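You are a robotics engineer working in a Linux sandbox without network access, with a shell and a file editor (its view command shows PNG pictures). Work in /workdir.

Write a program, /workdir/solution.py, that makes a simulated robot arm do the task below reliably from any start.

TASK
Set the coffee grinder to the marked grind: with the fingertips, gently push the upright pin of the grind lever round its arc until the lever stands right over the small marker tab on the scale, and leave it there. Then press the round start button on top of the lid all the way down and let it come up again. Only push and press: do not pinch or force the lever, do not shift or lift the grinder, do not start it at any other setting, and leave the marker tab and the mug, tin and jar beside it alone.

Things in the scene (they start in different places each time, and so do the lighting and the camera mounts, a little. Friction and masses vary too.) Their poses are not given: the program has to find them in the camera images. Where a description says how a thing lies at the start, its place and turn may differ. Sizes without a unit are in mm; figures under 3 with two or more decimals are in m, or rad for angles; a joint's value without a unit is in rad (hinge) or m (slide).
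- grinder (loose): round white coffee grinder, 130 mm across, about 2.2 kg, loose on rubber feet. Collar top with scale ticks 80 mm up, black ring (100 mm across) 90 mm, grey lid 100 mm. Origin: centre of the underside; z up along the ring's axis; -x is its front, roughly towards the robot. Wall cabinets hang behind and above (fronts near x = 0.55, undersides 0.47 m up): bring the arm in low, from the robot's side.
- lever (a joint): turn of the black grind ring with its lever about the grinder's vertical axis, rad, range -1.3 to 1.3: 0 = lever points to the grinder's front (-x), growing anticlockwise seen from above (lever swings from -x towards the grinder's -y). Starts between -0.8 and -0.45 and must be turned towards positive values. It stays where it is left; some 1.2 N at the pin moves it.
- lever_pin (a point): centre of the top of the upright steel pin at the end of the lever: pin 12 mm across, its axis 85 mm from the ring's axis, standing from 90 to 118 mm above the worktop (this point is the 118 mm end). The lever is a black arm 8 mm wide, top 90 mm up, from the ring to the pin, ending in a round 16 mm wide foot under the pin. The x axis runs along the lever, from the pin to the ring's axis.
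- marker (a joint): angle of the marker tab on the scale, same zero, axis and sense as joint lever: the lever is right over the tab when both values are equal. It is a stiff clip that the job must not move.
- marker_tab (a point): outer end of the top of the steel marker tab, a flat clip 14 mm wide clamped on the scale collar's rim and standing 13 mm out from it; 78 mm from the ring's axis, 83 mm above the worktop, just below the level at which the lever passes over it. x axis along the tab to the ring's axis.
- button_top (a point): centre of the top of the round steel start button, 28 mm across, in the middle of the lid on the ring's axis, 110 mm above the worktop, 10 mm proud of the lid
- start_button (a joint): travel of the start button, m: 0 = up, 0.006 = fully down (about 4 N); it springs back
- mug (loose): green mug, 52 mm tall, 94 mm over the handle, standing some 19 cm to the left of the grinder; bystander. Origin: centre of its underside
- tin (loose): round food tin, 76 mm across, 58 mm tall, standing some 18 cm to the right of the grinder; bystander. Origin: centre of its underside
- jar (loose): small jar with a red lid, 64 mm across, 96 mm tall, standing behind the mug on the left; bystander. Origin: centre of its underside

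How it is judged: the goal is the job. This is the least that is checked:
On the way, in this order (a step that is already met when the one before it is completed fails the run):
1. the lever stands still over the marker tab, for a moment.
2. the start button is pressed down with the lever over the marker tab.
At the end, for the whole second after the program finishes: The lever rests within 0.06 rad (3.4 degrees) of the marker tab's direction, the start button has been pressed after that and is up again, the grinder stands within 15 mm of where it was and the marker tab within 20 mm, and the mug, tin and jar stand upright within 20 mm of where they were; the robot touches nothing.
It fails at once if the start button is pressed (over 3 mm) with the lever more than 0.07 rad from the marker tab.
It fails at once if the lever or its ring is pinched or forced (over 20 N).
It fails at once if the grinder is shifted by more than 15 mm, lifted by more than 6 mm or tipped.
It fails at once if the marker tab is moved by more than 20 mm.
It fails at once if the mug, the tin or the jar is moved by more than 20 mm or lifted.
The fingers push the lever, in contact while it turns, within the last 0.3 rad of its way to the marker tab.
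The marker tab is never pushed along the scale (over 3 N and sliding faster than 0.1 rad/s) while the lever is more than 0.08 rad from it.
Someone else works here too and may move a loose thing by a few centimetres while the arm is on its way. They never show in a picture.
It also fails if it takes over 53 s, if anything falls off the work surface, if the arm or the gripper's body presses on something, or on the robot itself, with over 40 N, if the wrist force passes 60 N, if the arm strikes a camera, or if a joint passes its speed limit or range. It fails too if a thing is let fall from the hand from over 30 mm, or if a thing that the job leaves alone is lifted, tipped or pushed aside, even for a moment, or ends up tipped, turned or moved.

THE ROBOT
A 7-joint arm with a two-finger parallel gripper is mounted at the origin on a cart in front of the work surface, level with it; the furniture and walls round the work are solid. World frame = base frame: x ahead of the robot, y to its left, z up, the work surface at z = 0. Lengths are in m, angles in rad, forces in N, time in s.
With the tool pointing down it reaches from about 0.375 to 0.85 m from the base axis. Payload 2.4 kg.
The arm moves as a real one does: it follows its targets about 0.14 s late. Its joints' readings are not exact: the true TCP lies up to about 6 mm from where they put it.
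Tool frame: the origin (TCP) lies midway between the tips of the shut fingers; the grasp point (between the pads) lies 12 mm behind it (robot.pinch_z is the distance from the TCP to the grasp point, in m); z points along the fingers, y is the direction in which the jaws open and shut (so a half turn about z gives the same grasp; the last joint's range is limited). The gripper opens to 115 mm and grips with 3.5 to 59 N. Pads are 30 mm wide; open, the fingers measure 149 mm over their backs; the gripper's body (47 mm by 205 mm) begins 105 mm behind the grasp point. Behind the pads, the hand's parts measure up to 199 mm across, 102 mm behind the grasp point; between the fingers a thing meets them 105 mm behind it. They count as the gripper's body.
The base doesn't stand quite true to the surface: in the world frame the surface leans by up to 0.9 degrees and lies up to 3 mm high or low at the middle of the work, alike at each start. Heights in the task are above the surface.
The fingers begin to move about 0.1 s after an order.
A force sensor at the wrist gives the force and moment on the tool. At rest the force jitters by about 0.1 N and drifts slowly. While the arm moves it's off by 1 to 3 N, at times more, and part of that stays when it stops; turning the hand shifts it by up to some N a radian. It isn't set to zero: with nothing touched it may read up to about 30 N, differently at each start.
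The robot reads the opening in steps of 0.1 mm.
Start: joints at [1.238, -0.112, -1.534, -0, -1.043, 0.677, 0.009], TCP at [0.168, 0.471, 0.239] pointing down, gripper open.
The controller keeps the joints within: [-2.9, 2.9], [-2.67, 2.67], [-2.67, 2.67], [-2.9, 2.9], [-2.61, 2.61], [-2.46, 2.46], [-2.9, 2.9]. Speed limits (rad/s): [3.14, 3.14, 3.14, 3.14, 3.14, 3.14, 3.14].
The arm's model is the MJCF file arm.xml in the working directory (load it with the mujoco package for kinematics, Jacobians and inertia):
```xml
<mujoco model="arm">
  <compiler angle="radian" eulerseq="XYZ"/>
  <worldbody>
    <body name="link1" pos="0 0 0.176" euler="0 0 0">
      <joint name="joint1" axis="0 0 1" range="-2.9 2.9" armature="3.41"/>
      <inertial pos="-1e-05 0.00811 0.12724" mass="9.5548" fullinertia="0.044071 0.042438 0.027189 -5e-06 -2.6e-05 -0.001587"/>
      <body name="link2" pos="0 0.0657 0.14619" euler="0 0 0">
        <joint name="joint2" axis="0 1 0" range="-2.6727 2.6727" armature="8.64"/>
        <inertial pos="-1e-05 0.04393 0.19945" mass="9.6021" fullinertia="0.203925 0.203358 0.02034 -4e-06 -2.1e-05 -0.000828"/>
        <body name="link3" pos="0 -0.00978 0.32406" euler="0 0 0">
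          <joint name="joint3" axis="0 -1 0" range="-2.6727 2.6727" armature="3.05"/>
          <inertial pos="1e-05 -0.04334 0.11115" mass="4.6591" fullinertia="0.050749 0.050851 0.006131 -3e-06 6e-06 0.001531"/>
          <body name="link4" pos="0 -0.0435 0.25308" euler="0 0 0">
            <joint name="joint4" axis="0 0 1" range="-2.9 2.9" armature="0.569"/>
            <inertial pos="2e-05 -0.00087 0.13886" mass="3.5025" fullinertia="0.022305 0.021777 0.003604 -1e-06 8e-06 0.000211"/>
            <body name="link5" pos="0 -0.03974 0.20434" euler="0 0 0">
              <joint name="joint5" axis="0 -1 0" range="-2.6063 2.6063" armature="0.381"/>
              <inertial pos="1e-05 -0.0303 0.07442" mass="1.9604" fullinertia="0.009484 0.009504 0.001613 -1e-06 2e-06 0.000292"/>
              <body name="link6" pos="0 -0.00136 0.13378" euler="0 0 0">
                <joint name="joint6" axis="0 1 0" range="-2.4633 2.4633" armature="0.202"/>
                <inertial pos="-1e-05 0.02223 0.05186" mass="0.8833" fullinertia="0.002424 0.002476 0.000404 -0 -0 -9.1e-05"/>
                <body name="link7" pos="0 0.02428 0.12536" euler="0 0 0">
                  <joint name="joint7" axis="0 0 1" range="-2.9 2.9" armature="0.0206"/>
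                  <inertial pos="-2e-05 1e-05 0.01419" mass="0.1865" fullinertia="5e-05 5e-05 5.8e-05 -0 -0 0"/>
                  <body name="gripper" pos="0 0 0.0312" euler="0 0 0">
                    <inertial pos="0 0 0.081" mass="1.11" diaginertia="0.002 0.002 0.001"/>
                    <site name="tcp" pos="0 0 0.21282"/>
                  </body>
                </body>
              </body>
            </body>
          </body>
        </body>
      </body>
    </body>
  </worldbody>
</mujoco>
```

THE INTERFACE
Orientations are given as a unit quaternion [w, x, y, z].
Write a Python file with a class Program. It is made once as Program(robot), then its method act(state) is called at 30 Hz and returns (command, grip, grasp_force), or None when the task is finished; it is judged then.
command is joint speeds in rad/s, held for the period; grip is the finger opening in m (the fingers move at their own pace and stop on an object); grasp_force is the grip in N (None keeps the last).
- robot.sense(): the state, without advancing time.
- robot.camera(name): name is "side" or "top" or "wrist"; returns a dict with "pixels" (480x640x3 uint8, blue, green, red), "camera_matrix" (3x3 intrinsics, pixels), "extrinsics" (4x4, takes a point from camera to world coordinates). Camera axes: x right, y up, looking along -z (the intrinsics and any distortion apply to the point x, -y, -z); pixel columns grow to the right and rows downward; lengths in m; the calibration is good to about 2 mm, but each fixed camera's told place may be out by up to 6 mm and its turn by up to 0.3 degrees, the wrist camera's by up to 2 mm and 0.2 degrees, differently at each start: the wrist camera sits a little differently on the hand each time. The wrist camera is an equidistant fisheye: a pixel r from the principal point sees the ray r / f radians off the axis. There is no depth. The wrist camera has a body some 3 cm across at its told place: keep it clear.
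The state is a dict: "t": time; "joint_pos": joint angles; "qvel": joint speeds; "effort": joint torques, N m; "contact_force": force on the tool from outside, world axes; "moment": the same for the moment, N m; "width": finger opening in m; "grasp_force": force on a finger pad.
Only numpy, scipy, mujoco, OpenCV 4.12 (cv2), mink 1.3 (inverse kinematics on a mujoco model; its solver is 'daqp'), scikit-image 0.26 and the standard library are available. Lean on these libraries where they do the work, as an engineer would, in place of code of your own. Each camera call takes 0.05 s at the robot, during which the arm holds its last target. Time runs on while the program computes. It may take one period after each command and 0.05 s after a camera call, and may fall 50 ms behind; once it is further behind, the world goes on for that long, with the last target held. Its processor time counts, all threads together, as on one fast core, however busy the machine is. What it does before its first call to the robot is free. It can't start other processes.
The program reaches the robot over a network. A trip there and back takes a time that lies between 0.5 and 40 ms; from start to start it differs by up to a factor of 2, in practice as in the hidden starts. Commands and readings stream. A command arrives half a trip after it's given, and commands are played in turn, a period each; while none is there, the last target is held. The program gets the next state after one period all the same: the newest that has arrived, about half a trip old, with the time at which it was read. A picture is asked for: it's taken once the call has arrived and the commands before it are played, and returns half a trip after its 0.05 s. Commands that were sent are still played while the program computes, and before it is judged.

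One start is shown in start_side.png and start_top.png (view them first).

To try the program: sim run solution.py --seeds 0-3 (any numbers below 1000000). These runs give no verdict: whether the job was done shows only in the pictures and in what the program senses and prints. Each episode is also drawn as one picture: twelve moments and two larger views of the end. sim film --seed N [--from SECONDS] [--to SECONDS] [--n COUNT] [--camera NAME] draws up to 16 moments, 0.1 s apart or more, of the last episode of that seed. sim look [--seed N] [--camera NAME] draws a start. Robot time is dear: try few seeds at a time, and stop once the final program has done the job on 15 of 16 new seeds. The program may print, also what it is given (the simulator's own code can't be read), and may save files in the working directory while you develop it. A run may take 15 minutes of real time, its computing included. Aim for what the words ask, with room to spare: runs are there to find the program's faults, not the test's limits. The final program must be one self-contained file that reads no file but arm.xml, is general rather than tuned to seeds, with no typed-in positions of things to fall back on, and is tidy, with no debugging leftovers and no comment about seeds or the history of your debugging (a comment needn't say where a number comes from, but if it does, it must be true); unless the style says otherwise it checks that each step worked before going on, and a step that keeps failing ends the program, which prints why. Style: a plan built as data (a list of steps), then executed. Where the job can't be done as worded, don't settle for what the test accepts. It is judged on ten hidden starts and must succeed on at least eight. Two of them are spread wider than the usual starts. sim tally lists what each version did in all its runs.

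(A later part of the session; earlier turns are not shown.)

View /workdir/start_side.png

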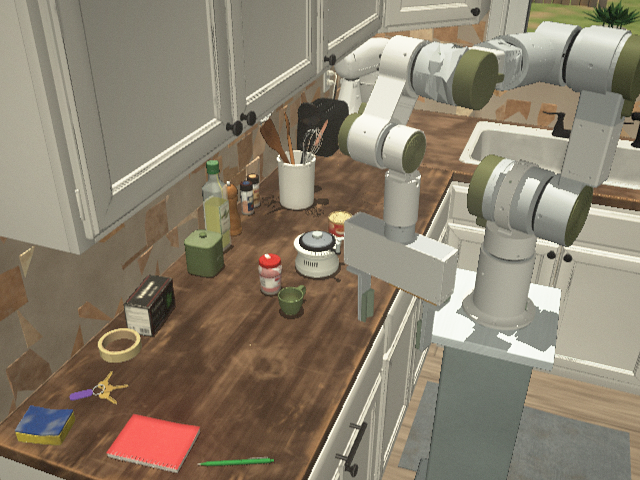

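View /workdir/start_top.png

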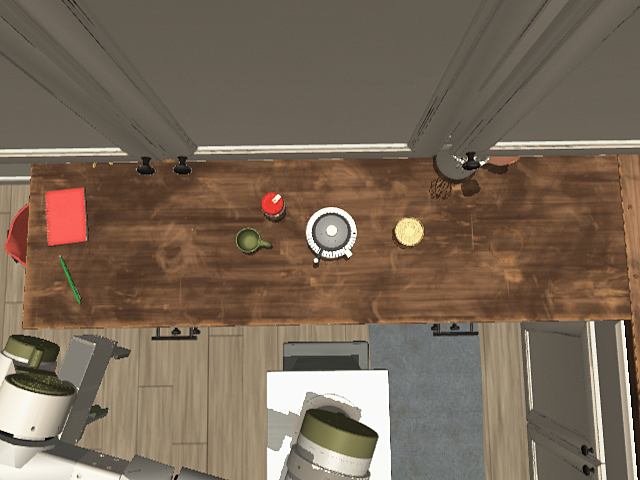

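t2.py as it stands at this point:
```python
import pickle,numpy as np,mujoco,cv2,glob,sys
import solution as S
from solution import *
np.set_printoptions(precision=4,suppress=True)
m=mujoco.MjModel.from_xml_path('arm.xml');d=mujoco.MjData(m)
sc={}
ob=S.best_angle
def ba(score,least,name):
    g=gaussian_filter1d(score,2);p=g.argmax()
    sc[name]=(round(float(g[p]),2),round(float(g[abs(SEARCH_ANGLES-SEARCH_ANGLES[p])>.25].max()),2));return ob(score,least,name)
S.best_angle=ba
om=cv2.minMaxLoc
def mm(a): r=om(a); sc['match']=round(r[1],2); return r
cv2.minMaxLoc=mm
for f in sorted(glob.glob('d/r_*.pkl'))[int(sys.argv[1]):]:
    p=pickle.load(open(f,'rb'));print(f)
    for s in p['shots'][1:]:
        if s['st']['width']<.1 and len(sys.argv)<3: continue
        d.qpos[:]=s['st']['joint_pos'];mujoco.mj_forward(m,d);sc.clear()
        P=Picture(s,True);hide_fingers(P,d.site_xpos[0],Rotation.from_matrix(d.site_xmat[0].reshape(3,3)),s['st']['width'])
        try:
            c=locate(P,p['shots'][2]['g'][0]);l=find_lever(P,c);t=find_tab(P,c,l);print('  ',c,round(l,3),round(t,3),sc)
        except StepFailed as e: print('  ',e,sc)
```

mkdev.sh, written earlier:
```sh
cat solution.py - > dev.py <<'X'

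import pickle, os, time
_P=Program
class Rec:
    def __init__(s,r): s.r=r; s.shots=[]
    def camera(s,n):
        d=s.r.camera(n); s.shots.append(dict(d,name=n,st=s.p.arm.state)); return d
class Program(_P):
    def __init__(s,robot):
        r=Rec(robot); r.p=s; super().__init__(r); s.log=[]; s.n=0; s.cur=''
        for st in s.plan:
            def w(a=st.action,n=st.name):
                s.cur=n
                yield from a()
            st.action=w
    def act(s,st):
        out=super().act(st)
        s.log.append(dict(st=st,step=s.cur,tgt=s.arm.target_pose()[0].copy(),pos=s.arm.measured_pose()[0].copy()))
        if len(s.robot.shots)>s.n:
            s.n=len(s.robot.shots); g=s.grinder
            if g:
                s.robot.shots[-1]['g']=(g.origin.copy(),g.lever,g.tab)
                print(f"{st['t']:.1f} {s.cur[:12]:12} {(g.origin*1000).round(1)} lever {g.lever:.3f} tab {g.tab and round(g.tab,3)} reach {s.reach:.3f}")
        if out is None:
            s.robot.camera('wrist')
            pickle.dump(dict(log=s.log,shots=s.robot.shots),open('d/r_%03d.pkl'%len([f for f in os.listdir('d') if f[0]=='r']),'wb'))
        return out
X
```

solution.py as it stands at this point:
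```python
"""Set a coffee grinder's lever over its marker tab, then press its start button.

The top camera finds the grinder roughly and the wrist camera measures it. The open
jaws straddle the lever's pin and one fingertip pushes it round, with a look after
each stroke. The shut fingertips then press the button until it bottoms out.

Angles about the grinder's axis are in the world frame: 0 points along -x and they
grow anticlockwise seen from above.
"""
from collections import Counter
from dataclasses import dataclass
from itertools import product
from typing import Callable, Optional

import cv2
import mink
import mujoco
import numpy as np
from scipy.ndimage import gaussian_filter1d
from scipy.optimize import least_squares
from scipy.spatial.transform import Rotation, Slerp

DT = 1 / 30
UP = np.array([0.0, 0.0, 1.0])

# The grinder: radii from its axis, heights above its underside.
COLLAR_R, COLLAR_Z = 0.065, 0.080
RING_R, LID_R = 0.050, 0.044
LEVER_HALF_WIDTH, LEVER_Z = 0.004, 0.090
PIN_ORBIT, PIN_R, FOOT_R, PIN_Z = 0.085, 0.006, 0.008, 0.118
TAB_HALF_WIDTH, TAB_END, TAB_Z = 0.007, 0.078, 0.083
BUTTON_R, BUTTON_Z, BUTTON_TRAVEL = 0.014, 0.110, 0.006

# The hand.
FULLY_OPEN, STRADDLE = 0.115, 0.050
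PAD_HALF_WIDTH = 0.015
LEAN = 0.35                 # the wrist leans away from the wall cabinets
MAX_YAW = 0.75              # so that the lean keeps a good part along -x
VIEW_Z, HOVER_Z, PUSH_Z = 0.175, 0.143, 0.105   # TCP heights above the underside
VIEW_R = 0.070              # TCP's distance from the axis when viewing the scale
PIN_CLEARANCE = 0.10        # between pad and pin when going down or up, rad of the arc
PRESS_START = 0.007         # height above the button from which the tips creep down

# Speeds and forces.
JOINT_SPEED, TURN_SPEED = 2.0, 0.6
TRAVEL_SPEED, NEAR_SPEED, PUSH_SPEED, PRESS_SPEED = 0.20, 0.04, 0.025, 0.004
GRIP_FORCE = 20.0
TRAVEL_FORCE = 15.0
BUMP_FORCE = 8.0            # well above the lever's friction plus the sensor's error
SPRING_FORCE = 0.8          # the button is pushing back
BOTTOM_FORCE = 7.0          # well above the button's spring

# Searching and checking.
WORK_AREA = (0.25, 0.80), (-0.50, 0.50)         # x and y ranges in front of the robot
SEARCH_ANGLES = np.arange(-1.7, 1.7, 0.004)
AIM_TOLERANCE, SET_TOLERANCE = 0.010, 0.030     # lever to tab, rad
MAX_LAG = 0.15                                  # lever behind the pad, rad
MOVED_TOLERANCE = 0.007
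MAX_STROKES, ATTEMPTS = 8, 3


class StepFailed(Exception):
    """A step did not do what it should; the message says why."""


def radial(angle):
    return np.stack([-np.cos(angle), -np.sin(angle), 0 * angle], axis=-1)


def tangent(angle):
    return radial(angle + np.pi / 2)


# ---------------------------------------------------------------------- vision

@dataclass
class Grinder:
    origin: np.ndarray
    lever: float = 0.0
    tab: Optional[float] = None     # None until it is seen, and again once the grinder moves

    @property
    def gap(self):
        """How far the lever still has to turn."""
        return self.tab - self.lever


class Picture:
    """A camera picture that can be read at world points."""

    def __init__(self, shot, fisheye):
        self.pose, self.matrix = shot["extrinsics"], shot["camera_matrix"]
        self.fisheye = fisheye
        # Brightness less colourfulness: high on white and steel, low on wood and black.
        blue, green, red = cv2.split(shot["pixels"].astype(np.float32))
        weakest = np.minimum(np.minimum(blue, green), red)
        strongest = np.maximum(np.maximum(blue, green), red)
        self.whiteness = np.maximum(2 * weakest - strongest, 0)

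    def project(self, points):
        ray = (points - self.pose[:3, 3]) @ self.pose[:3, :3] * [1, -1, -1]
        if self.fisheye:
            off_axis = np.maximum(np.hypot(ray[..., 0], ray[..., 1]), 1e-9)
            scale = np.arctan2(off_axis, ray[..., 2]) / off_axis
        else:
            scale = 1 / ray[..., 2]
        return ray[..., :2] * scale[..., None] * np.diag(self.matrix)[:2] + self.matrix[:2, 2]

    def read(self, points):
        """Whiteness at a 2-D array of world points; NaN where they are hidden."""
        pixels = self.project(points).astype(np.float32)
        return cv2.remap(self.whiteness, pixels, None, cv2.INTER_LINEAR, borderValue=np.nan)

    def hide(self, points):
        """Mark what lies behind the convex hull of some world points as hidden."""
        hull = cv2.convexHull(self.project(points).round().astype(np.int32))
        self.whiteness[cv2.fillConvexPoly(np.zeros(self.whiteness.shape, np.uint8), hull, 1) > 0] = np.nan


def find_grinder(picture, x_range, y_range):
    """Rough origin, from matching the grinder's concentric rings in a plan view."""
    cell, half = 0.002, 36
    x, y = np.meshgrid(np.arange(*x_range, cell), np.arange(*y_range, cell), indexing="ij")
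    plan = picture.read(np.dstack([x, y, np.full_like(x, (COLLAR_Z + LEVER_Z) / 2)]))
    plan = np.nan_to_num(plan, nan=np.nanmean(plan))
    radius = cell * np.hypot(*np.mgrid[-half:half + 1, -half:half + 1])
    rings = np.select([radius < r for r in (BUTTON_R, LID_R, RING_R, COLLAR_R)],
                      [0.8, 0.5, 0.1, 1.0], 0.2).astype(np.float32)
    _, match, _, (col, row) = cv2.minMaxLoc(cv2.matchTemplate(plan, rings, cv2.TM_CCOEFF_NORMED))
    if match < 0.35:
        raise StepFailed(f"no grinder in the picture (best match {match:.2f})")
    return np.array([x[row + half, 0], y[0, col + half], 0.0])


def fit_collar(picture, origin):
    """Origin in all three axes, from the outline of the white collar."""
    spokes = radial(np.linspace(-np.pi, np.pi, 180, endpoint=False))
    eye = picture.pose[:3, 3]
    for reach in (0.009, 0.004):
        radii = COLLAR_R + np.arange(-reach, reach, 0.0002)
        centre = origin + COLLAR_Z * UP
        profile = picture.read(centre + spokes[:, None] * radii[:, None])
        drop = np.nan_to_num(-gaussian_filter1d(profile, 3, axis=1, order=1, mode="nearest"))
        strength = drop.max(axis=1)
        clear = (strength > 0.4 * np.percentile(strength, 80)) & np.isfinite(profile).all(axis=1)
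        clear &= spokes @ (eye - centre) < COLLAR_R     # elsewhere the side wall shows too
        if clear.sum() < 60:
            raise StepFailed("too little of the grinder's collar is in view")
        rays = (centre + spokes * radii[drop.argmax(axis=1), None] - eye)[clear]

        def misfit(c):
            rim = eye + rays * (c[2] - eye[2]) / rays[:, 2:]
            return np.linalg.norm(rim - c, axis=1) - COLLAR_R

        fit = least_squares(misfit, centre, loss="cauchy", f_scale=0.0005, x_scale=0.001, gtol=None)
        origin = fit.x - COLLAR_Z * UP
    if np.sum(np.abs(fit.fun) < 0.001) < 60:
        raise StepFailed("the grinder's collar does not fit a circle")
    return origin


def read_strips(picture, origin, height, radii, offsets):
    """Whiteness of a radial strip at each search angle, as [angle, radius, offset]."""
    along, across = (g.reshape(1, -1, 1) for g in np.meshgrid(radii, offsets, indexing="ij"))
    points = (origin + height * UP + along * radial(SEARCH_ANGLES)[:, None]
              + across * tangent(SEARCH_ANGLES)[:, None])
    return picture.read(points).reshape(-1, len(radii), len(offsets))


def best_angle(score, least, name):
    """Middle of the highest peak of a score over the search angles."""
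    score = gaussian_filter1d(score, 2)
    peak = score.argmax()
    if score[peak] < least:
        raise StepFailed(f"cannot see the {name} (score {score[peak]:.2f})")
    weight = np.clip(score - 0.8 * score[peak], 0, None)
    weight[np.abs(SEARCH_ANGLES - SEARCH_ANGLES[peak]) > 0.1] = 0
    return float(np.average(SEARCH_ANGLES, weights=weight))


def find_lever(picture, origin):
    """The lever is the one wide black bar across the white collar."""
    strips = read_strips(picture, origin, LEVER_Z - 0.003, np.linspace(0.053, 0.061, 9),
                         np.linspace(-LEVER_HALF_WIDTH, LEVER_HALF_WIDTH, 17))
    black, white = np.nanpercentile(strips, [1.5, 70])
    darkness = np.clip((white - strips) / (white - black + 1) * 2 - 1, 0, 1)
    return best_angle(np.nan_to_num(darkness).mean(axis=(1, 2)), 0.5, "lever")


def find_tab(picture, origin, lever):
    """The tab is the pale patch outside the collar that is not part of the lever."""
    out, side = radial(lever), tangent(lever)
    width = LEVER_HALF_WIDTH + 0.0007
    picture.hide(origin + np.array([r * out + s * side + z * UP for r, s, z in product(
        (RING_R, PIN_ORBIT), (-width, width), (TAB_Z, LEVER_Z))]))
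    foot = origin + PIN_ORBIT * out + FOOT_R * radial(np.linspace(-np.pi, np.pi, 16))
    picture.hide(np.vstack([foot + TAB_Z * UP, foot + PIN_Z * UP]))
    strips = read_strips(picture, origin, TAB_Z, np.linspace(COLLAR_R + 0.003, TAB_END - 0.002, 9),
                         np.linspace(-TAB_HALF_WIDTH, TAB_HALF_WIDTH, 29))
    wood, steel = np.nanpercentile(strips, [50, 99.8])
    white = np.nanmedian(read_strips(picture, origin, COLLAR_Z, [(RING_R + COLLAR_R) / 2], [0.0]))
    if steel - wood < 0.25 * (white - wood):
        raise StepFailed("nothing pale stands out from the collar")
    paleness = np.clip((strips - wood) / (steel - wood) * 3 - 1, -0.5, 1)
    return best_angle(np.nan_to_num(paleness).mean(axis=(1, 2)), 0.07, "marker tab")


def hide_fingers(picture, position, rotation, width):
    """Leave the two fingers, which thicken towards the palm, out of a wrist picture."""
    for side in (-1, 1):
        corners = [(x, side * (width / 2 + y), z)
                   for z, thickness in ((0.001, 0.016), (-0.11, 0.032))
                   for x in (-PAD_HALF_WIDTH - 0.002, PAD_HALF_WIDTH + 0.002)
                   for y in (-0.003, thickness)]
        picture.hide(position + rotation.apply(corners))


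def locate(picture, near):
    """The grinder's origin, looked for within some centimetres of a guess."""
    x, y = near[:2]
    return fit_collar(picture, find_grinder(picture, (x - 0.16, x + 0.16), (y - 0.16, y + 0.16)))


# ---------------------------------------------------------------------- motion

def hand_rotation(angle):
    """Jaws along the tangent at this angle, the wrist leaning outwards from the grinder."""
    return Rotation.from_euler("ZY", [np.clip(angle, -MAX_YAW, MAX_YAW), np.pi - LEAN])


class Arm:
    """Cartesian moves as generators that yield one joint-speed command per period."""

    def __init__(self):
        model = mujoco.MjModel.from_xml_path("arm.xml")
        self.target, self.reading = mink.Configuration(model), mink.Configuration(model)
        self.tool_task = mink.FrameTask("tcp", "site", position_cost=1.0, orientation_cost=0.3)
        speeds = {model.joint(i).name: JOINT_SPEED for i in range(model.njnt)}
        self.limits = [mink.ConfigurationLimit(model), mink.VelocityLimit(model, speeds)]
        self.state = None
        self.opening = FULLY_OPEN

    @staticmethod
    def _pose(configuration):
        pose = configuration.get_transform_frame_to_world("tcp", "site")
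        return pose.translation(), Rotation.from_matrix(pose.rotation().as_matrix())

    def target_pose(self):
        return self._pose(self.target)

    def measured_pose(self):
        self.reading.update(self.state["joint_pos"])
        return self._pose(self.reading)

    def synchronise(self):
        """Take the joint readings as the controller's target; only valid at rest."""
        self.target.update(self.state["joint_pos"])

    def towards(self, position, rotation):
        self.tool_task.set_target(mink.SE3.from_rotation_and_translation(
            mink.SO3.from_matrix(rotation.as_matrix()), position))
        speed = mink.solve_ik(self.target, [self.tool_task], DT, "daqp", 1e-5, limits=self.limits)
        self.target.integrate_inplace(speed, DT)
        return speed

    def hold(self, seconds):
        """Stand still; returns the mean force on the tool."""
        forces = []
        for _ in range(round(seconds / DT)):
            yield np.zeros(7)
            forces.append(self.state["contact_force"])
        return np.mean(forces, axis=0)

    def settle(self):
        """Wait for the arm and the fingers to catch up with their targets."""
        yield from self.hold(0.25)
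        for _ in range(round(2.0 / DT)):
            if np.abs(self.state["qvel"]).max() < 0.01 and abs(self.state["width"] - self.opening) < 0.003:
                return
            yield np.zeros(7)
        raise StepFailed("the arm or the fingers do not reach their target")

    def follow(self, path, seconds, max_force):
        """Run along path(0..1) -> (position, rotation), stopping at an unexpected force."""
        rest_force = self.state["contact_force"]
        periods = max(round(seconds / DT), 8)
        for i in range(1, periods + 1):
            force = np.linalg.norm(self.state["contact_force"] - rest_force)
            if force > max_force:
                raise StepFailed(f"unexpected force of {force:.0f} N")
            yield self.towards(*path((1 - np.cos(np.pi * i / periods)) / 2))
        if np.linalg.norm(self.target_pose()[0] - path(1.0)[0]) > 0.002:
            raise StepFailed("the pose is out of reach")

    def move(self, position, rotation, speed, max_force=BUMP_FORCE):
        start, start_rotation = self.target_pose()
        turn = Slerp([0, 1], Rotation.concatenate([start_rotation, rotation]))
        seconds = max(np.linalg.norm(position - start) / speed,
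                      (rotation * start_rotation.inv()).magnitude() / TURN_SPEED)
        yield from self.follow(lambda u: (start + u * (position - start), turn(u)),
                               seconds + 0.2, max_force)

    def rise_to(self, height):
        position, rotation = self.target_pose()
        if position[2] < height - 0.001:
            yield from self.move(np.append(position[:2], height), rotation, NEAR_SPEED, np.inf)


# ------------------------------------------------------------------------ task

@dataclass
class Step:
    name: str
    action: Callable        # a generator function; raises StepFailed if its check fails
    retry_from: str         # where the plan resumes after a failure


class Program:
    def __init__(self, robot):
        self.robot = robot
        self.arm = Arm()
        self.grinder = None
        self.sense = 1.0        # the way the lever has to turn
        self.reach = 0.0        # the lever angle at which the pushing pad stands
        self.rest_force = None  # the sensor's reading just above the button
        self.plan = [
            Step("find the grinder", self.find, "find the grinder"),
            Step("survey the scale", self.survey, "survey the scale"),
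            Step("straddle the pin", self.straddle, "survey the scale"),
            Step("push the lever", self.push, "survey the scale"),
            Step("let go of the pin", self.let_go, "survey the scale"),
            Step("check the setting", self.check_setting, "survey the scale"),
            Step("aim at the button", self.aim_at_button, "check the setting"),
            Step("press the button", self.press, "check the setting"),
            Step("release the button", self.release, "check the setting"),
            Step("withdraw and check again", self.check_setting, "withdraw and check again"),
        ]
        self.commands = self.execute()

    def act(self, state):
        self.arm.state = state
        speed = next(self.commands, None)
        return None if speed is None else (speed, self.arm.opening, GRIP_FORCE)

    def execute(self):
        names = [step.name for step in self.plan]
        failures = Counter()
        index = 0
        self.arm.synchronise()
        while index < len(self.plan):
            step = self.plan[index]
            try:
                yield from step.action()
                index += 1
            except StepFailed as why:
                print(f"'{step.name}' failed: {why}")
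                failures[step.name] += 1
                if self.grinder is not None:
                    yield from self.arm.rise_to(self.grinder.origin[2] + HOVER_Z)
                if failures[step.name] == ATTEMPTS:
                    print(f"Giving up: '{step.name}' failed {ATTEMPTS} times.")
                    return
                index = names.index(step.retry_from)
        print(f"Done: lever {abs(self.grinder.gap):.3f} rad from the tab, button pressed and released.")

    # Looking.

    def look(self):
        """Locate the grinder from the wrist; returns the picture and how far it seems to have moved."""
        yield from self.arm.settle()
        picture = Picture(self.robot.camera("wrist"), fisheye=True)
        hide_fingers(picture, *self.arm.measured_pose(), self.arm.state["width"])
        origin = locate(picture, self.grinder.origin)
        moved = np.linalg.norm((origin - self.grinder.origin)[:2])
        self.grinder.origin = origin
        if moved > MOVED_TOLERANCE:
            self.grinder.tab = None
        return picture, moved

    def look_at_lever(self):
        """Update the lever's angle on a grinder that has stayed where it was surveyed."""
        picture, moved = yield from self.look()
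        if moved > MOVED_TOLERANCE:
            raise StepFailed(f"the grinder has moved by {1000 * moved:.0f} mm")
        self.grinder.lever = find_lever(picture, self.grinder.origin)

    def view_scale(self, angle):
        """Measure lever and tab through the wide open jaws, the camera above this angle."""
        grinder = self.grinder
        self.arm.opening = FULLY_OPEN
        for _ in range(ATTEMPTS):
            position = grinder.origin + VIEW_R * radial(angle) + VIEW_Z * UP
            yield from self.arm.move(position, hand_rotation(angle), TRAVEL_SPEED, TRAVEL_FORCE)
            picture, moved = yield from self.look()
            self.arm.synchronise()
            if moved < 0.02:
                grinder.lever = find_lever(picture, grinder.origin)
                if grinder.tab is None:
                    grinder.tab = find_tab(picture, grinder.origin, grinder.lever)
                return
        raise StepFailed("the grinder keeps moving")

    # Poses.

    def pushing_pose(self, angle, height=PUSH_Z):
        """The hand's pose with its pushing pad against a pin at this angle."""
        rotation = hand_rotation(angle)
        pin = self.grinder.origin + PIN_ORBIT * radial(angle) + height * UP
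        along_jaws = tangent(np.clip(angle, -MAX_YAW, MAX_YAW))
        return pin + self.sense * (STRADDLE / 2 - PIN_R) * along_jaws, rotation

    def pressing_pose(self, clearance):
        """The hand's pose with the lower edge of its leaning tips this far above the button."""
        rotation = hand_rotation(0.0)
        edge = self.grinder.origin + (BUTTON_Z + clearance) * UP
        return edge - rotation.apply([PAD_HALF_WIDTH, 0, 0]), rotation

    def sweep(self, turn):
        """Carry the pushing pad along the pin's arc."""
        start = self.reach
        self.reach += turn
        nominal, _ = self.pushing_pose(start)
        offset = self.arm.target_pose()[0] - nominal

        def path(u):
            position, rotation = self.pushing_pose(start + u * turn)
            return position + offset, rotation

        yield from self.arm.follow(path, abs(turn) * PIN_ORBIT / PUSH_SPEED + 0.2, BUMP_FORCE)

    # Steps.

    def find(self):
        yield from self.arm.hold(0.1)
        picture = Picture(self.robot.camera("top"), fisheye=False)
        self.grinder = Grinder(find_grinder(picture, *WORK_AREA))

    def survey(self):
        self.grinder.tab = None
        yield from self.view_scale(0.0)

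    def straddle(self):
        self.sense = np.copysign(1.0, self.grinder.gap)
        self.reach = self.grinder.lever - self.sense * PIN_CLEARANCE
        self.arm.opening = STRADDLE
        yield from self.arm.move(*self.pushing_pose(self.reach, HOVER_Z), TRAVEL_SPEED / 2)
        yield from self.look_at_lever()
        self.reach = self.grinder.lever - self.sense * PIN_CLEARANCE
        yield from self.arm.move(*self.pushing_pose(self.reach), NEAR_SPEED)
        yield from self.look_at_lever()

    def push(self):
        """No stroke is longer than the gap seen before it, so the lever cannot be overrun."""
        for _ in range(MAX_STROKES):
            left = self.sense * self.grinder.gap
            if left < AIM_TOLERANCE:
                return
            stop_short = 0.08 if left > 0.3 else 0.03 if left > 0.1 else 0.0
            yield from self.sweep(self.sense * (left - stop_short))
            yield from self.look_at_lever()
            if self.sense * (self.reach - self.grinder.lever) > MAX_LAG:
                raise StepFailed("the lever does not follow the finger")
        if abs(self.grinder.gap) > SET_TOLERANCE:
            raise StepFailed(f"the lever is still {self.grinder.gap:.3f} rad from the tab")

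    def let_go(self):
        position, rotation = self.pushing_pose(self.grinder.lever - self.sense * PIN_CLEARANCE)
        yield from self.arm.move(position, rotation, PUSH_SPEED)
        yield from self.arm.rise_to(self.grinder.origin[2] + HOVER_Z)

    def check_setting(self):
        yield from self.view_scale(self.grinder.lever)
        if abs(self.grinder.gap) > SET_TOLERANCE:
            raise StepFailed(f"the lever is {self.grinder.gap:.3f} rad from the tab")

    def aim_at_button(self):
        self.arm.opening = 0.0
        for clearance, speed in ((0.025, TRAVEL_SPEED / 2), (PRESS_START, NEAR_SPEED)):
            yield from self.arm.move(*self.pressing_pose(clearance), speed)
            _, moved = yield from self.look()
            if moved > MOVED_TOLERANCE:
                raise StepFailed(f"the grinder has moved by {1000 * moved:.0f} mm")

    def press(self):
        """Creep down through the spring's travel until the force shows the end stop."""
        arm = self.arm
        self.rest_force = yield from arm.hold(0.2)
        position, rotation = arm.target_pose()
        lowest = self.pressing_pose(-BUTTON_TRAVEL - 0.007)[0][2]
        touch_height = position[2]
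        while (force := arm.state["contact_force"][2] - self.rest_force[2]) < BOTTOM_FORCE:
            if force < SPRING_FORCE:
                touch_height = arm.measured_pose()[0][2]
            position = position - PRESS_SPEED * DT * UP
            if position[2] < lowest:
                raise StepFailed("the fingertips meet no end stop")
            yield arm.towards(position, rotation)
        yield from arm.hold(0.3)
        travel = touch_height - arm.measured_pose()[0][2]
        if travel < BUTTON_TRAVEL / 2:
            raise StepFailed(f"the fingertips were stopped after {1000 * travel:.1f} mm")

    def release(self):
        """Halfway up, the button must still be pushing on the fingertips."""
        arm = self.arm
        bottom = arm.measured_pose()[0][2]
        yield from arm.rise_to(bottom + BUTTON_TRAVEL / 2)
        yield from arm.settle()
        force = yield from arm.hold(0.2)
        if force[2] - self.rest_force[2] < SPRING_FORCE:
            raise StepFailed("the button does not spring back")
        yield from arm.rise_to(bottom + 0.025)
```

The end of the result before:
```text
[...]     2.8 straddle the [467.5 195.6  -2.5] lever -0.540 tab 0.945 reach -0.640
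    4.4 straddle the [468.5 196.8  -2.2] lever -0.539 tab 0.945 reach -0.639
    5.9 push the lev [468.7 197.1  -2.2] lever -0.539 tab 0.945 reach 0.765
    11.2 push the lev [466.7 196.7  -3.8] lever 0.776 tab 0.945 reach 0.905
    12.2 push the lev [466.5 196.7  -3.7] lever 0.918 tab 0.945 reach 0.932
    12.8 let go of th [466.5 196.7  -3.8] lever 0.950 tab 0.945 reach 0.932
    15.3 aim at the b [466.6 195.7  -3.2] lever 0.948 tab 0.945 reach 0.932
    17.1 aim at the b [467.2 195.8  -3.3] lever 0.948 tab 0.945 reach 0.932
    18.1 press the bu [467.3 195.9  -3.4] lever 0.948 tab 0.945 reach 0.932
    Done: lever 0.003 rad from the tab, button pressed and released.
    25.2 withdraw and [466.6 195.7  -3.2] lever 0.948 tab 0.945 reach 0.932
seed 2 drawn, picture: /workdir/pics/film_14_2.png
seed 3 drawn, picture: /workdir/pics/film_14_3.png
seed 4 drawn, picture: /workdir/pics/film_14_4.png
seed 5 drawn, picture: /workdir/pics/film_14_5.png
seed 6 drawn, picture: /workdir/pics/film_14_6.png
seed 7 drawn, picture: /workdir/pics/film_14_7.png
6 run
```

```bash
cd /workdir; python3 - <<'E'
s=open('solution.py').read()
def rep(a,b):
    global s
    assert a in s,a
    s=s.replace(a,b)
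rep('''        """Run along path(0..1) -> (position, rotation), stopping at an unexpected force."""
        rest_force = self.state["contact_force"]
        periods = max(round(seconds / DT), 8)
        for i in range(1, periods + 1):
            force = np.linalg.norm(self.state["contact_force"] - rest_force)
            if force > max_force:
                raise StepFailed(f"unexpected force of {force:.0f} N")
            yield self.towards(*path((1 - np.cos(np.pi * i / periods)) / 2))
''','''        """Run along path(0..1) -> (position, rotation), backing off from an unexpected force."""
        rest_force = self.state["contact_force"]
        shares = (1 - np.cos(np.linspace(0, np.pi, max(round(seconds / DT), 8) + 1))) / 2
        for i, share in enumerate(shares[1:]):
            force = np.linalg.norm(self.state["contact_force"] - rest_force)
            if force > max_force:
                for earlier in shares[i::-1][:round(0.5 / DT)]:
                    yield self.towards(*path(earlier))
                raise StepFailed(f"unexpected force of {force:.0f} N")
            yield self.towards(*path(share))
''')
rep('''                if self.grinder is not None:
                    yield from self.arm.rise_to(self.grinder.origin[2] + HOVER_Z)
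''','''                if self.grinder is not None:
                    with suppress(StepFailed):
                        yield from self.arm.rise_to(self.grinder.origin[2] + HOVER_Z)
''')
rep("from dataclasses","from contextlib import suppress\nfrom dataclasses")
open('solution.py','w').write(s)
E
sh mkdev.sh
cat dev.py - > fa.py <<'E'
_Q=Program
class Program(_Q):
    done=set()
    def once(s,k):
        r=k not in s.done; s.done=s.done|{k}; return r
    def survey(s):
        if s.once('a'): s.grinder.origin=s.grinder.origin+[-.035,.035,0]
        yield from super().survey()
    def straddle(s):
        if s.once('b'): s.grinder.origin=s.grinder.origin+[.02,-.03,0]
        yield from super().straddle()
    def aim_at_button(s):
        if s.once('c'): s.grinder.origin=s.grinder.origin+[-.02,.03,0]
        yield from super().aim_at_button()
E
cat dev.py - > fb.py <<'E'
_Q=Program
class Program(_Q):
    done=set()
    def once(s,k):
        r=k not in s.done; s.done=s.done|{k}; return r
    def push(s):
        first=s.once('a'); t=s.grinder.tab
        if first: s.grinder.tab+=.06
        yield from super().push()
        s.grinder.tab=t
E
sim run fa.py --seeds 8; sim run fb.py --seeds 9
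```

View /workdir/pics/film_14_5.png

```text
seed 8: ran (30.53 s)
  peaks (forces smoothed over 0.04 s; joint_speed as a share of its limit): {'wrist_N': 10.24, 'joint_speed': 0.47}
  printed:
    0.1 survey the s [447. 143.   0.] lever 0.000 tab None reach 0.000
    2.8 survey the s [481. 105.  -4.] lever 0.000 tab None reach 0.000
    3.7 straddle the [500.5  75.5  -4.5] lever -0.264 tab 0.576 reach -0.364
    'straddle the pin' failed: the grinder has moved by 36 mm
    4.9 survey the s [480.9 106.2  -4.5] lever -0.264 tab None reach -0.364
    6.2 straddle the [480.5 105.5  -4.5] lever -0.265 tab 0.576 reach -0.365
    7.5 straddle the [481.2 106.   -4.3] lever -0.264 tab 0.576 reach -0.364
    9.0 push the lev [481.6 106.2  -4.6] lever -0.263 tab 0.576 reach 0.395
    12.1 push the lev [480.2 106.6  -5.6] lever 0.409 tab 0.576 reach 0.531
    13.1 push the lev [480.2 106.7  -5.6] lever 0.559 tab 0.576 reach 0.548
    13.7 let go of th [480.2 106.8  -5.6] lever 0.572 tab 0.576 reach 0.548
    16.1 aim at the b [460.  135.8  -4.8] lever 0.570 tab 0.576 reach 0.548
    'aim at the button' failed: the grinder has moved by 37 mm
    17.6 aim at the b [480.6 105.5  -5.1] lever 0.570 tab None reach 0.548
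    19.5 aim at the b [480.1 105.8  -4.9] lever 0.567 tab 0.578 reach 0.548
    21.1 aim at the b [480.1 105.9  -5. ] lever 0.567 tab 0.578 reach 0.548
    22.1 press the bu [480.2 106.   -4.9] lever 0.567 tab 0.578 reach 0.548
    Done: lever 0.008 rad from the tab, button pressed and released.
    29.1 withdraw and [480.  105.8  -4.9] lever 0.569 tab 0.578 reach 0.548
seed 8 drawn, picture: /workdir/pics/film_15_8.png
1 run
seed 9: ran (37.11 s)
  peaks (forces smoothed over 0.04 s; joint_speed as a share of its limit): {'wrist_N': 9.58, 'joint_speed': 0.41}
  printed:
    0.1 survey the s [524. -58.   0.] lever 0.000 tab None reach 0.000
    3.6 straddle the [513.4 -65.4  -6.9] lever -0.383 tab 0.988 reach -0.483
    5.1 straddle the [513.5 -65.3  -6.6] lever -0.384 tab 0.988 reach -0.484
    6.6 push the lev [513.7 -65.1  -6.6] lever -0.385 tab 1.048 reach 0.869
    11.7 push the lev [514.5 -63.4  -6.3] lever 0.890 tab 1.048 reach 0.996
    12.6 push the lev [514.4 -63.4  -6.2] lever 1.020 tab 1.048 reach 1.024
    13.3 let go of th [514.4 -63.4  -6.2] lever 1.047 tab 0.988 reach 1.024
    'check the setting' failed: the lever is -0.058 rad from the tab
    15.7 survey the s [514.4 -64.1  -6.2] lever 1.045 tab None reach 1.024
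    17.5 straddle the [513.5 -65.1  -7. ] lever 1.044 tab 0.982 reach 1.144
    19.4 straddle the [514.6 -63.7  -6.4] lever 1.045 tab 0.982 reach 1.145
    20.9 push the lev [514.5 -63.6  -6.3] lever 1.047 tab 0.982 reach 1.080
    21.6 push the lev [514.6 -63.6  -6.4] lever 1.047 tab 0.982 reach 1.015
    22.4 push the lev [514.6 -63.6  -6.4] lever 1.027 tab 0.982 reach 0.969
    23.1 let go of th [514.7 -63.6  -6.4] lever 0.978 tab 0.982 reach 0.969
    25.5 aim at the b [514.4 -64.2  -6.1] lever 0.973 tab 0.982 reach 0.969
    27.4 aim at the b [513.1 -65.3  -6.8] lever 0.973 tab 0.982 reach 0.969
    28.4 press the bu [513.2 -65.2  -7. ] lever 0.973 tab 0.982 reach 0.969
    Done: lever 0.008 rad from the tab, button pressed and released.
    35.7 withdraw and [514.4 -64.1  -6. ] lever 0.973 tab 0.982 reach 0.969
seed 9 drawn, picture: /workdir/pics/film_16_9.png
1 run
```

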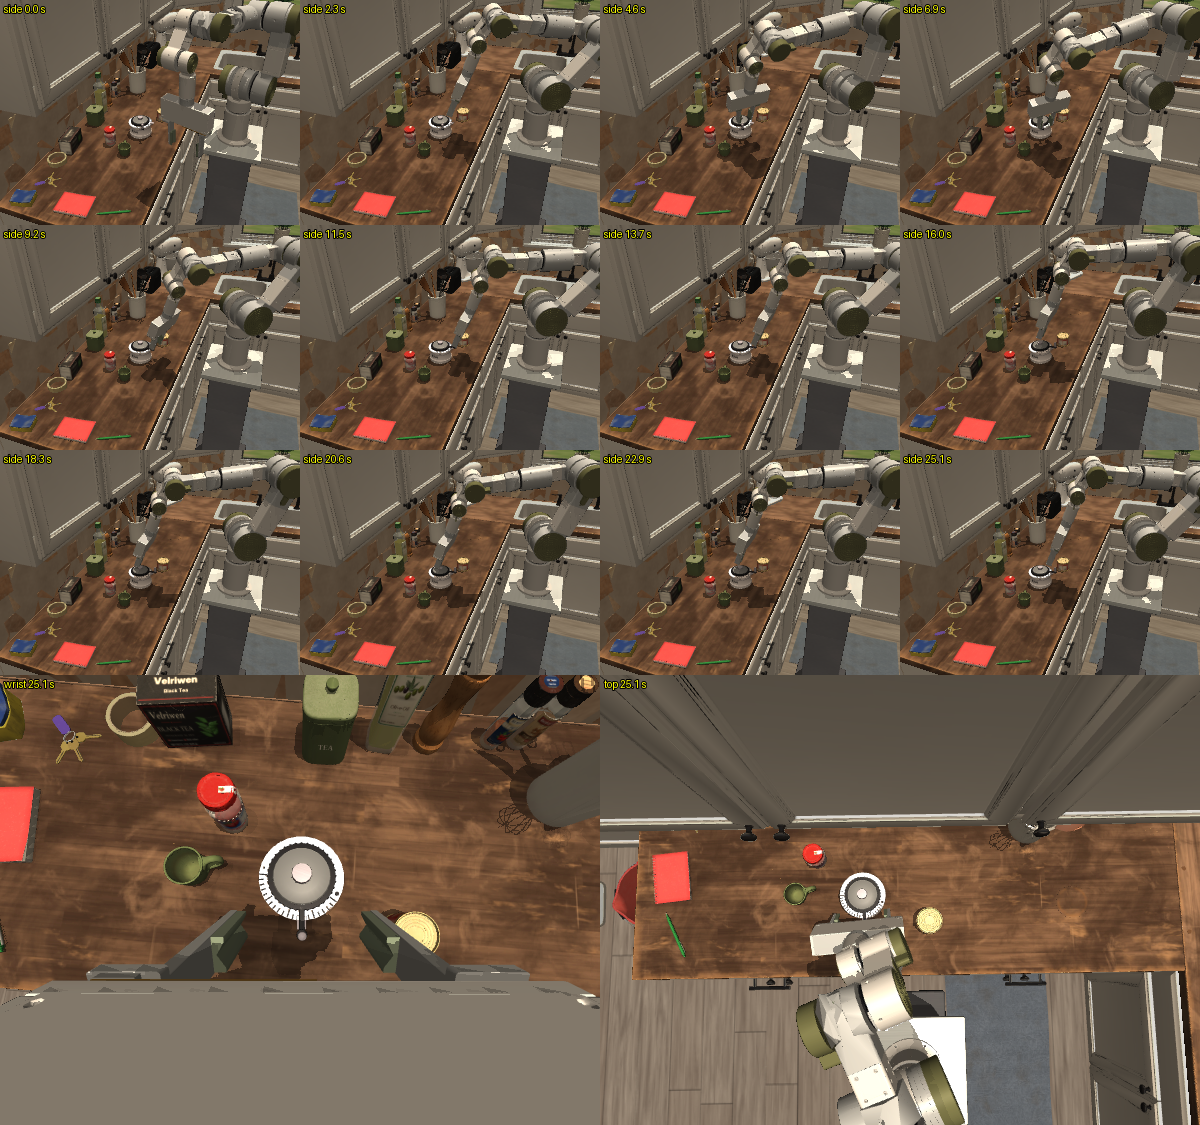

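```bash
cd /workdir; sed -n 1,60p solution.py; sed -n '/^class Program/,$p' solution.py; python3 -m pyflakes solution.py; python3 t2.py 2
```

```text
"""Set a coffee grinder's lever over its marker tab, then press its start button.

The top camera finds the grinder roughly and the wrist camera measures it. The open
jaws straddle the lever's pin and one fingertip pushes it round, with a look after
each stroke. The shut fingertips then press the button until it bottoms out.

Angles about the grinder's axis are in the world frame: 0 points along -x and they
grow anticlockwise seen from above.
"""
from collections import Counter
from contextlib import suppress
from dataclasses import dataclass
from itertools import product
from typing import Callable, Optional

import cv2
import mink
import mujoco
import numpy as np
from scipy.ndimage import gaussian_filter1d
from scipy.optimize import least_squares
from scipy.spatial.transform import Rotation, Slerp

DT = 1 / 30
UP = np.array([0.0, 0.0, 1.0])

# The grinder: radii from its axis, heights above its underside.
COLLAR_R, COLLAR_Z = 0.065, 0.080
RING_R, LID_R = 0.050, 0.044
LEVER_HALF_WIDTH, LEVER_Z = 0.004, 0.090
PIN_ORBIT, PIN_R, FOOT_R, PIN_Z = 0.085, 0.006, 0.008, 0.118
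TAB_HALF_WIDTH, TAB_END, TAB_Z = 0.007, 0.078, 0.083
BUTTON_R, BUTTON_Z, BUTTON_TRAVEL = 0.014, 0.110, 0.006

# The hand.
FULLY_OPEN, STRADDLE = 0.115, 0.050
PAD_HALF_WIDTH = 0.015
LEAN = 0.35                 # the wrist leans away from the wall cabinets
MAX_YAW = 0.75              # so that the lean keeps a good part along -x
VIEW_Z, HOVER_Z, PUSH_Z = 0.175, 0.143, 0.105   # TCP heights above the underside
VIEW_R = 0.070              # TCP's distance from the axis when viewing the scale
PIN_CLEARANCE = 0.10        # between pad and pin when going down or up, rad of the arc
PRESS_START = 0.007         # height above the button from which the tips creep down

# Speeds and forces.
JOINT_SPEED, TURN_SPEED = 2.0, 0.6
TRAVEL_SPEED, NEAR_SPEED, PUSH_SPEED, PRESS_SPEED = 0.20, 0.04, 0.025, 0.004
GRIP_FORCE = 20.0
TRAVEL_FORCE = 15.0
BUMP_FORCE = 8.0            # well above the lever's friction plus the sensor's error
SPRING_FORCE = 0.8          # the button is pushing back
BOTTOM_FORCE = 7.0          # well above the button's spring

# Searching and checking.
WORK_AREA = (0.25, 0.80), (-0.50, 0.50)         # x and y ranges in front of the robot
SEARCH_ANGLES = np.arange(-1.7, 1.7, 0.004)
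AIM_TOLERANCE, SET_TOLERANCE = 0.010, 0.030     # lever to tab, rad
MAX_LAG = 0.15                                  # lever behind the pad, rad
MOVED_TOLERANCE = 0.007
MAX_STROKES, ATTEMPTS = 8, 3
class Program:
    def __init__(self, robot):
        self.robot = robot
        self.arm = Arm()
        self.grinder = None
        self.sense = 1.0        # the way the lever has to turn
        self.reach = 0.0        # the lever angle at which the pushing pad stands
        self.rest_force = None  # the sensor's reading just above the button
        self.plan = [
            Step("find the grinder", self.find, "find the grinder"),
            Step("survey the scale", self.survey, "survey the scale"),
            Step("straddle the pin", self.straddle, "survey the scale"),
            Step("push the lever", self.push, "survey the scale"),
            Step("let go of the pin", self.let_go, "survey the scale"),
            Step("check the setting", self.check_setting, "survey the scale"),
            Step("aim at the button", self.aim_at_button, "check the setting"),
            Step("press the button", self.press, "check the setting"),
            Step("release the button", self.release, "check the setting"),
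            Step("withdraw and check again", self.check_setting, "withdraw and check again"),
        ]
        self.commands = self.execute()

    def act(self, state):
        self.arm.state = state
        speed = next(self.commands, None)
        return None if speed is None else (speed, self.arm.opening, GRIP_FORCE)

    def execute(self):
        names = [step.name for step in self.plan]
        failures = Counter()
        index = 0
        self.arm.synchronise()
        while index < len(self.plan):
            step = self.plan[index]
            try:
                yield from step.action()
                index += 1
            except StepFailed as why:
                print(f"'{step.name}' failed: {why}")
                failures[step.name] += 1
                if self.grinder is not None:
                    with suppress(StepFailed):
                        yield from self.arm.rise_to(self.grinder.origin[2] + HOVER_Z)
                if failures[step.name] == ATTEMPTS:
                    print(f"Giving up: '{step.name}' failed {ATTEMPTS} times.")
                    return
                index = names.index(step.retry_from)
        print(f"Done: lever {abs(self.grinder.gap):.3f} rad from the tab, button pressed and released.")

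    # Looking.

    def look(self):
        """Locate the grinder from the wrist; returns the picture and how far it seems to have moved."""
        yield from self.arm.settle()
        picture = Picture(self.robot.camera("wrist"), fisheye=True)
        hide_fingers(picture, *self.arm.measured_pose(), self.arm.state["width"])
        origin = locate(picture, self.grinder.origin)
        moved = np.linalg.norm((origin - self.grinder.origin)[:2])
        self.grinder.origin = origin
        if moved > MOVED_TOLERANCE:
            self.grinder.tab = None
        return picture, moved

    def look_at_lever(self):
        """Update the lever's angle on a grinder that has stayed where it was surveyed."""
        picture, moved = yield from self.look()
        if moved > MOVED_TOLERANCE:
            raise StepFailed(f"the grinder has moved by {1000 * moved:.0f} mm")
        self.grinder.lever = find_lever(picture, self.grinder.origin)

    def view_scale(self, angle):
        """Measure lever and tab through the wide open jaws, the camera above this angle."""
        grinder = self.grinder
        self.arm.opening = FULLY_OPEN
        for _ in range(ATTEMPTS):
            position = grinder.origin + VIEW_R * radial(angle) + VIEW_Z * UP
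            yield from self.arm.move(position, hand_rotation(angle), TRAVEL_SPEED, TRAVEL_FORCE)
            picture, moved = yield from self.look()
            self.arm.synchronise()
            if moved < 0.02:
                grinder.lever = find_lever(picture, grinder.origin)
                if grinder.tab is None:
                    grinder.tab = find_tab(picture, grinder.origin, grinder.lever)
                return
        raise StepFailed("the grinder keeps moving")

    # Poses.

    def pushing_pose(self, angle, height=PUSH_Z):
        """The hand's pose with its pushing pad against a pin at this angle."""
        rotation = hand_rotation(angle)
        pin = self.grinder.origin + PIN_ORBIT * radial(angle) + height * UP
        along_jaws = tangent(np.clip(angle, -MAX_YAW, MAX_YAW))
        return pin + self.sense * (STRADDLE / 2 - PIN_R) * along_jaws, rotation

    def pressing_pose(self, clearance):
        """The hand's pose with the lower edge of its leaning tips this far above the button."""
        rotation = hand_rotation(0.0)
        edge = self.grinder.origin + (BUTTON_Z + clearance) * UP
        return edge - rotation.apply([PAD_HALF_WIDTH, 0, 0]), rotation

    def sweep(self, turn):
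        """Carry the pushing pad along the pin's arc."""
        start = self.reach
        self.reach += turn
        nominal, _ = self.pushing_pose(start)
        offset = self.arm.target_pose()[0] - nominal

        def path(u):
            position, rotation = self.pushing_pose(start + u * turn)
            return position + offset, rotation

        yield from self.arm.follow(path, abs(turn) * PIN_ORBIT / PUSH_SPEED + 0.2, BUMP_FORCE)

    # Steps.

    def find(self):
        yield from self.arm.hold(0.1)
        picture = Picture(self.robot.camera("top"), fisheye=False)
        self.grinder = Grinder(find_grinder(picture, *WORK_AREA))

    def survey(self):
        self.grinder.tab = None
        yield from self.view_scale(0.0)

    def straddle(self):
        self.sense = np.copysign(1.0, self.grinder.gap)
        self.reach = self.grinder.lever - self.sense * PIN_CLEARANCE
        self.arm.opening = STRADDLE
        yield from self.arm.move(*self.pushing_pose(self.reach, HOVER_Z), TRAVEL_SPEED / 2)
        yield from self.look_at_lever()
        self.reach = self.grinder.lever - self.sense * PIN_CLEARANCE
        yield from self.arm.move(*self.pushing_pose(self.reach), NEAR_SPEED)
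        yield from self.look_at_lever()

    def push(self):
        """No stroke is longer than the gap seen before it, so the lever cannot be overrun."""
        for _ in range(MAX_STROKES):
            left = self.sense * self.grinder.gap
            if left < AIM_TOLERANCE:
                return
            stop_short = 0.08 if left > 0.3 else 0.03 if left > 0.1 else 0.0
            yield from self.sweep(self.sense * (left - stop_short))
            yield from self.look_at_lever()
            if self.sense * (self.reach - self.grinder.lever) > MAX_LAG:
                raise StepFailed("the lever does not follow the finger")
        if abs(self.grinder.gap) > SET_TOLERANCE:
            raise StepFailed(f"the lever is still {self.grinder.gap:.3f} rad from the tab")

    def let_go(self):
        position, rotation = self.pushing_pose(self.grinder.lever - self.sense * PIN_CLEARANCE)
        yield from self.arm.move(position, rotation, PUSH_SPEED)
        yield from self.arm.rise_to(self.grinder.origin[2] + HOVER_Z)

    def check_setting(self):
        yield from self.view_scale(self.grinder.lever)
        if abs(self.grinder.gap) > SET_TOLERANCE:
            raise StepFailed(f"the lever is {self.grinder.gap:.3f} rad from the tab")

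    def aim_at_button(self):
        self.arm.opening = 0.0
        for clearance, speed in ((0.025, TRAVEL_SPEED / 2), (PRESS_START, NEAR_SPEED)):
            yield from self.arm.move(*self.pressing_pose(clearance), speed)
            _, moved = yield from self.look()
            if moved > MOVED_TOLERANCE:
                raise StepFailed(f"the grinder has moved by {1000 * moved:.0f} mm")

    def press(self):
        """Creep down through the spring's travel until the force shows the end stop."""
        arm = self.arm
        self.rest_force = yield from arm.hold(0.2)
        position, rotation = arm.target_pose()
        lowest = self.pressing_pose(-BUTTON_TRAVEL - 0.007)[0][2]
        touch_height = position[2]
        while (force := arm.state["contact_force"][2] - self.rest_force[2]) < BOTTOM_FORCE:
            if force < SPRING_FORCE:
                touch_height = arm.measured_pose()[0][2]
            position = position - PRESS_SPEED * DT * UP
            if position[2] < lowest:
                raise StepFailed("the fingertips meet no end stop")
            yield arm.towards(position, rotation)
        yield from arm.hold(0.3)
        travel = touch_height - arm.measured_pose()[0][2]
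        if travel < BUTTON_TRAVEL / 2:
            raise StepFailed(f"the fingertips were stopped after {1000 * travel:.1f} mm")

    def release(self):
        """Halfway up, the button must still be pushing on the fingertips."""
        arm = self.arm
        bottom = arm.measured_pose()[0][2]
        yield from arm.rise_to(bottom + BUTTON_TRAVEL / 2)
        yield from arm.settle()
        force = yield from arm.hold(0.2)
        if force[2] - self.rest_force[2] < SPRING_FORCE:
            raise StepFailed("the button does not spring back")
        yield from arm.rise_to(bottom + 0.025)
d/r_002.pkl
   [ 0.4801 -0.0583 -0.008 ] -0.745 0.485 {'match': 0.7, 'lever': (0.8, 0.22), 'marker tab': (0.94, -0.11)}
   [ 0.4808 -0.058  -0.0078] 0.481 0.486 {'match': 0.71, 'lever': (0.8, 0.21), 'marker tab': (0.13, -0.5)}
   [ 0.4808 -0.058  -0.0078] 0.481 0.487 {'match': 0.71, 'lever': (0.82, 0.21), 'marker tab': (0.18, -0.5)}
   [ 0.4808 -0.058  -0.0078] 0.481 0.486 {'match': 0.71, 'lever': (0.8, 0.2), 'marker tab': (0.17, -0.5)}
d/r_003.pkl
   [ 0.4955 -0.1618 -0.0081] -0.711 0.44 {'match': 0.67, 'lever': (0.73, 0.22), 'marker tab': (0.94, -0.09)}
   [ 0.4959 -0.1617 -0.0074] 0.433 0.443 {'match': 0.67, 'lever': (0.73, 0.22), 'marker tab': (0.13, -0.5)}
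   [ 0.4959 -0.1617 -0.0074] 0.432 0.442 {'match': 0.67, 'lever': (0.72, 0.22), 'marker tab': (0.17, -0.5)}
   [ 0.4959 -0.1617 -0.0074] 0.432 0.443 {'match': 0.67, 'lever': (0.72, 0.23), 'marker tab': (0.17, -0.5)}
d/r_004.pkl
   [ 0.5174  0.1047 -0.0058] -0.752 0.164 {'match': 0.73, 'lever': (0.85, 0.2), 'marker tab': (0.93, -0.07)}
   [ 0.5172  0.1051 -0.0061] 0.16 0.165 {'match': 0.74, 'lever': (0.83, 0.21), 'marker tab': (0.16, -0.5)}
   [ 0.5172  0.1051 -0.0061] 0.16 0.165 {'match': 0.74, 'lever': (0.81, 0.21), 'marker tab': (0.16, -0.5)}
   [ 0.5172  0.1051 -0.006 ] 0.16 0.165 {'match': 0.74, 'lever': (0.81, 0.21), 'marker tab': (0.15, -0.5)}
d/r_005.pkl
   [ 0.4975  0.1208 -0.0038] -1.053 0.076 {'match': 0.76, 'lever': (0.77, 0.19), 'marker tab': (0.92, -0.07)}
   [ 0.4975  0.121  -0.004 ] 0.078 0.076 {'match': 0.75, 'lever': (0.77, 0.21), 'marker tab': (0.17, -0.5)}
   [ 0.4975  0.121  -0.0041] 0.079 0.076 {'match': 0.75, 'lever': (0.77, 0.2), 'marker tab': (0.16, -0.5)}
   [ 0.4975  0.121  -0.0041] 0.08 0.076 {'match': 0.75, 'lever': (0.78, 0.21), 'marker tab': (0.17, -0.5)}
d/r_006.pkl
   [ 0.492  -0.028  -0.0057] -0.629 0.39 {'match': 0.73, 'lever': (0.84, 0.22), 'marker tab': (0.95, -0.08)}
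   [ 0.4923 -0.0275 -0.0056] 0.389 0.39 {'match': 0.74, 'lever': (0.87, 0.18), 'marker tab': (0.18, -0.5)}
   [ 0.4923 -0.0275 -0.0056] 0.389 0.39 {'match': 0.74, 'lever': (0.87, 0.18), 'marker tab': (0.16, -0.5)}
   [ 0.4923 -0.0275 -0.0056] 0.388 0.392 {'match': 0.74, 'lever': (0.87, 0.19), 'marker tab': (0.17, -0.5)}
d/r_007.pkl
   [ 0.4674  0.1955 -0.0025] -0.541 0.945 {'match': 0.77, 'lever': (0.8, 0.22), 'marker tab': (0.91, -0.09)}
   [ 0.4666  0.1957 -0.0032] 0.948 0.945 {'match': 0.77, 'lever': (0.8, 0.19), 'marker tab': (0.12, -0.5)}
   [ 0.4666  0.1957 -0.0032] 0.948 0.944 {'match': 0.77, 'lever': (0.8, 0.19), 'marker tab': (0.13, -0.5)}
   [ 0.4666  0.1957 -0.0032] 0.948 0.944 {'match': 0.77, 'lever': (0.8, 0.19), 'marker tab': (0.13, -0.5)}
d/r_008.pkl
   [ 0.4809  0.105  -0.0039] -0.263 0.572 {'match': 0.7, 'lever': (0.79, 0.2), 'marker tab': (0.96, -0.05)}
   [ 0.4805  0.1055 -0.0045] -0.264 0.576 {'match': 0.72, 'lever': (0.81, 0.23), 'marker tab': (0.95, -0.11)}
   [ 0.4805  0.1055 -0.0045] -0.265 0.576 {'match': 0.72, 'lever': (0.8, 0.23), 'marker tab': (0.95, -0.09)}
   [ 0.48    0.1058 -0.0048] 0.57 0.58 {'match': 0.71, 'lever': (0.79, 0.23), 'marker tab': (0.13, -0.5)}
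   [ 0.48    0.1058 -0.0049] 0.567 0.578 {'match': 0.71, 'lever': (0.78, 0.21), 'marker tab': (0.19, -0.5)}
   [ 0.48    0.1058 -0.0049] 0.569 0.578 {'match': 0.71, 'lever': (0.8, 0.21), 'marker tab': (0.18, -0.5)}
   [ 0.48    0.1058 -0.0048] 0.569 0.578 {'match': 0.71, 'lever': (0.81, 0.22), 'marker tab': (0.18, -0.5)}
d/r_009.pkl
   [ 0.5134 -0.0654 -0.0069] -0.383 0.988 {'match': 0.73, 'lever': (0.85, 0.22), 'marker tab': (0.94, -0.09)}
   [ 0.5144 -0.0641 -0.0061] 1.045 0.985 {'match': 0.73, 'lever': (0.86, 0.19), 'marker tab': (0.35, -0.33)}
   [ 0.5135 -0.0651 -0.007 ] 1.044 0.982 {'match': 0.73, 'lever': (0.86, 0.2), 'marker tab': (0.37, -0.48)}
   [ 0.5144 -0.0642 -0.0061] 0.973 0.993 {'match': 0.73, 'lever': (0.86, 0.18), 'marker tab': (0.15, -0.49)}
   [ 0.5144 -0.0641 -0.006 ] 0.973 0.995 {'match': 0.73, 'lever': (0.85, 0.18), 'marker tab': (0.15, -0.5)}
   [ 0.5144 -0.0641 -0.0061] 0.974 0.995 {'match': 0.73, 'lever': (0.86, 0.19), 'marker tab': (0.16, -0.5)}
```

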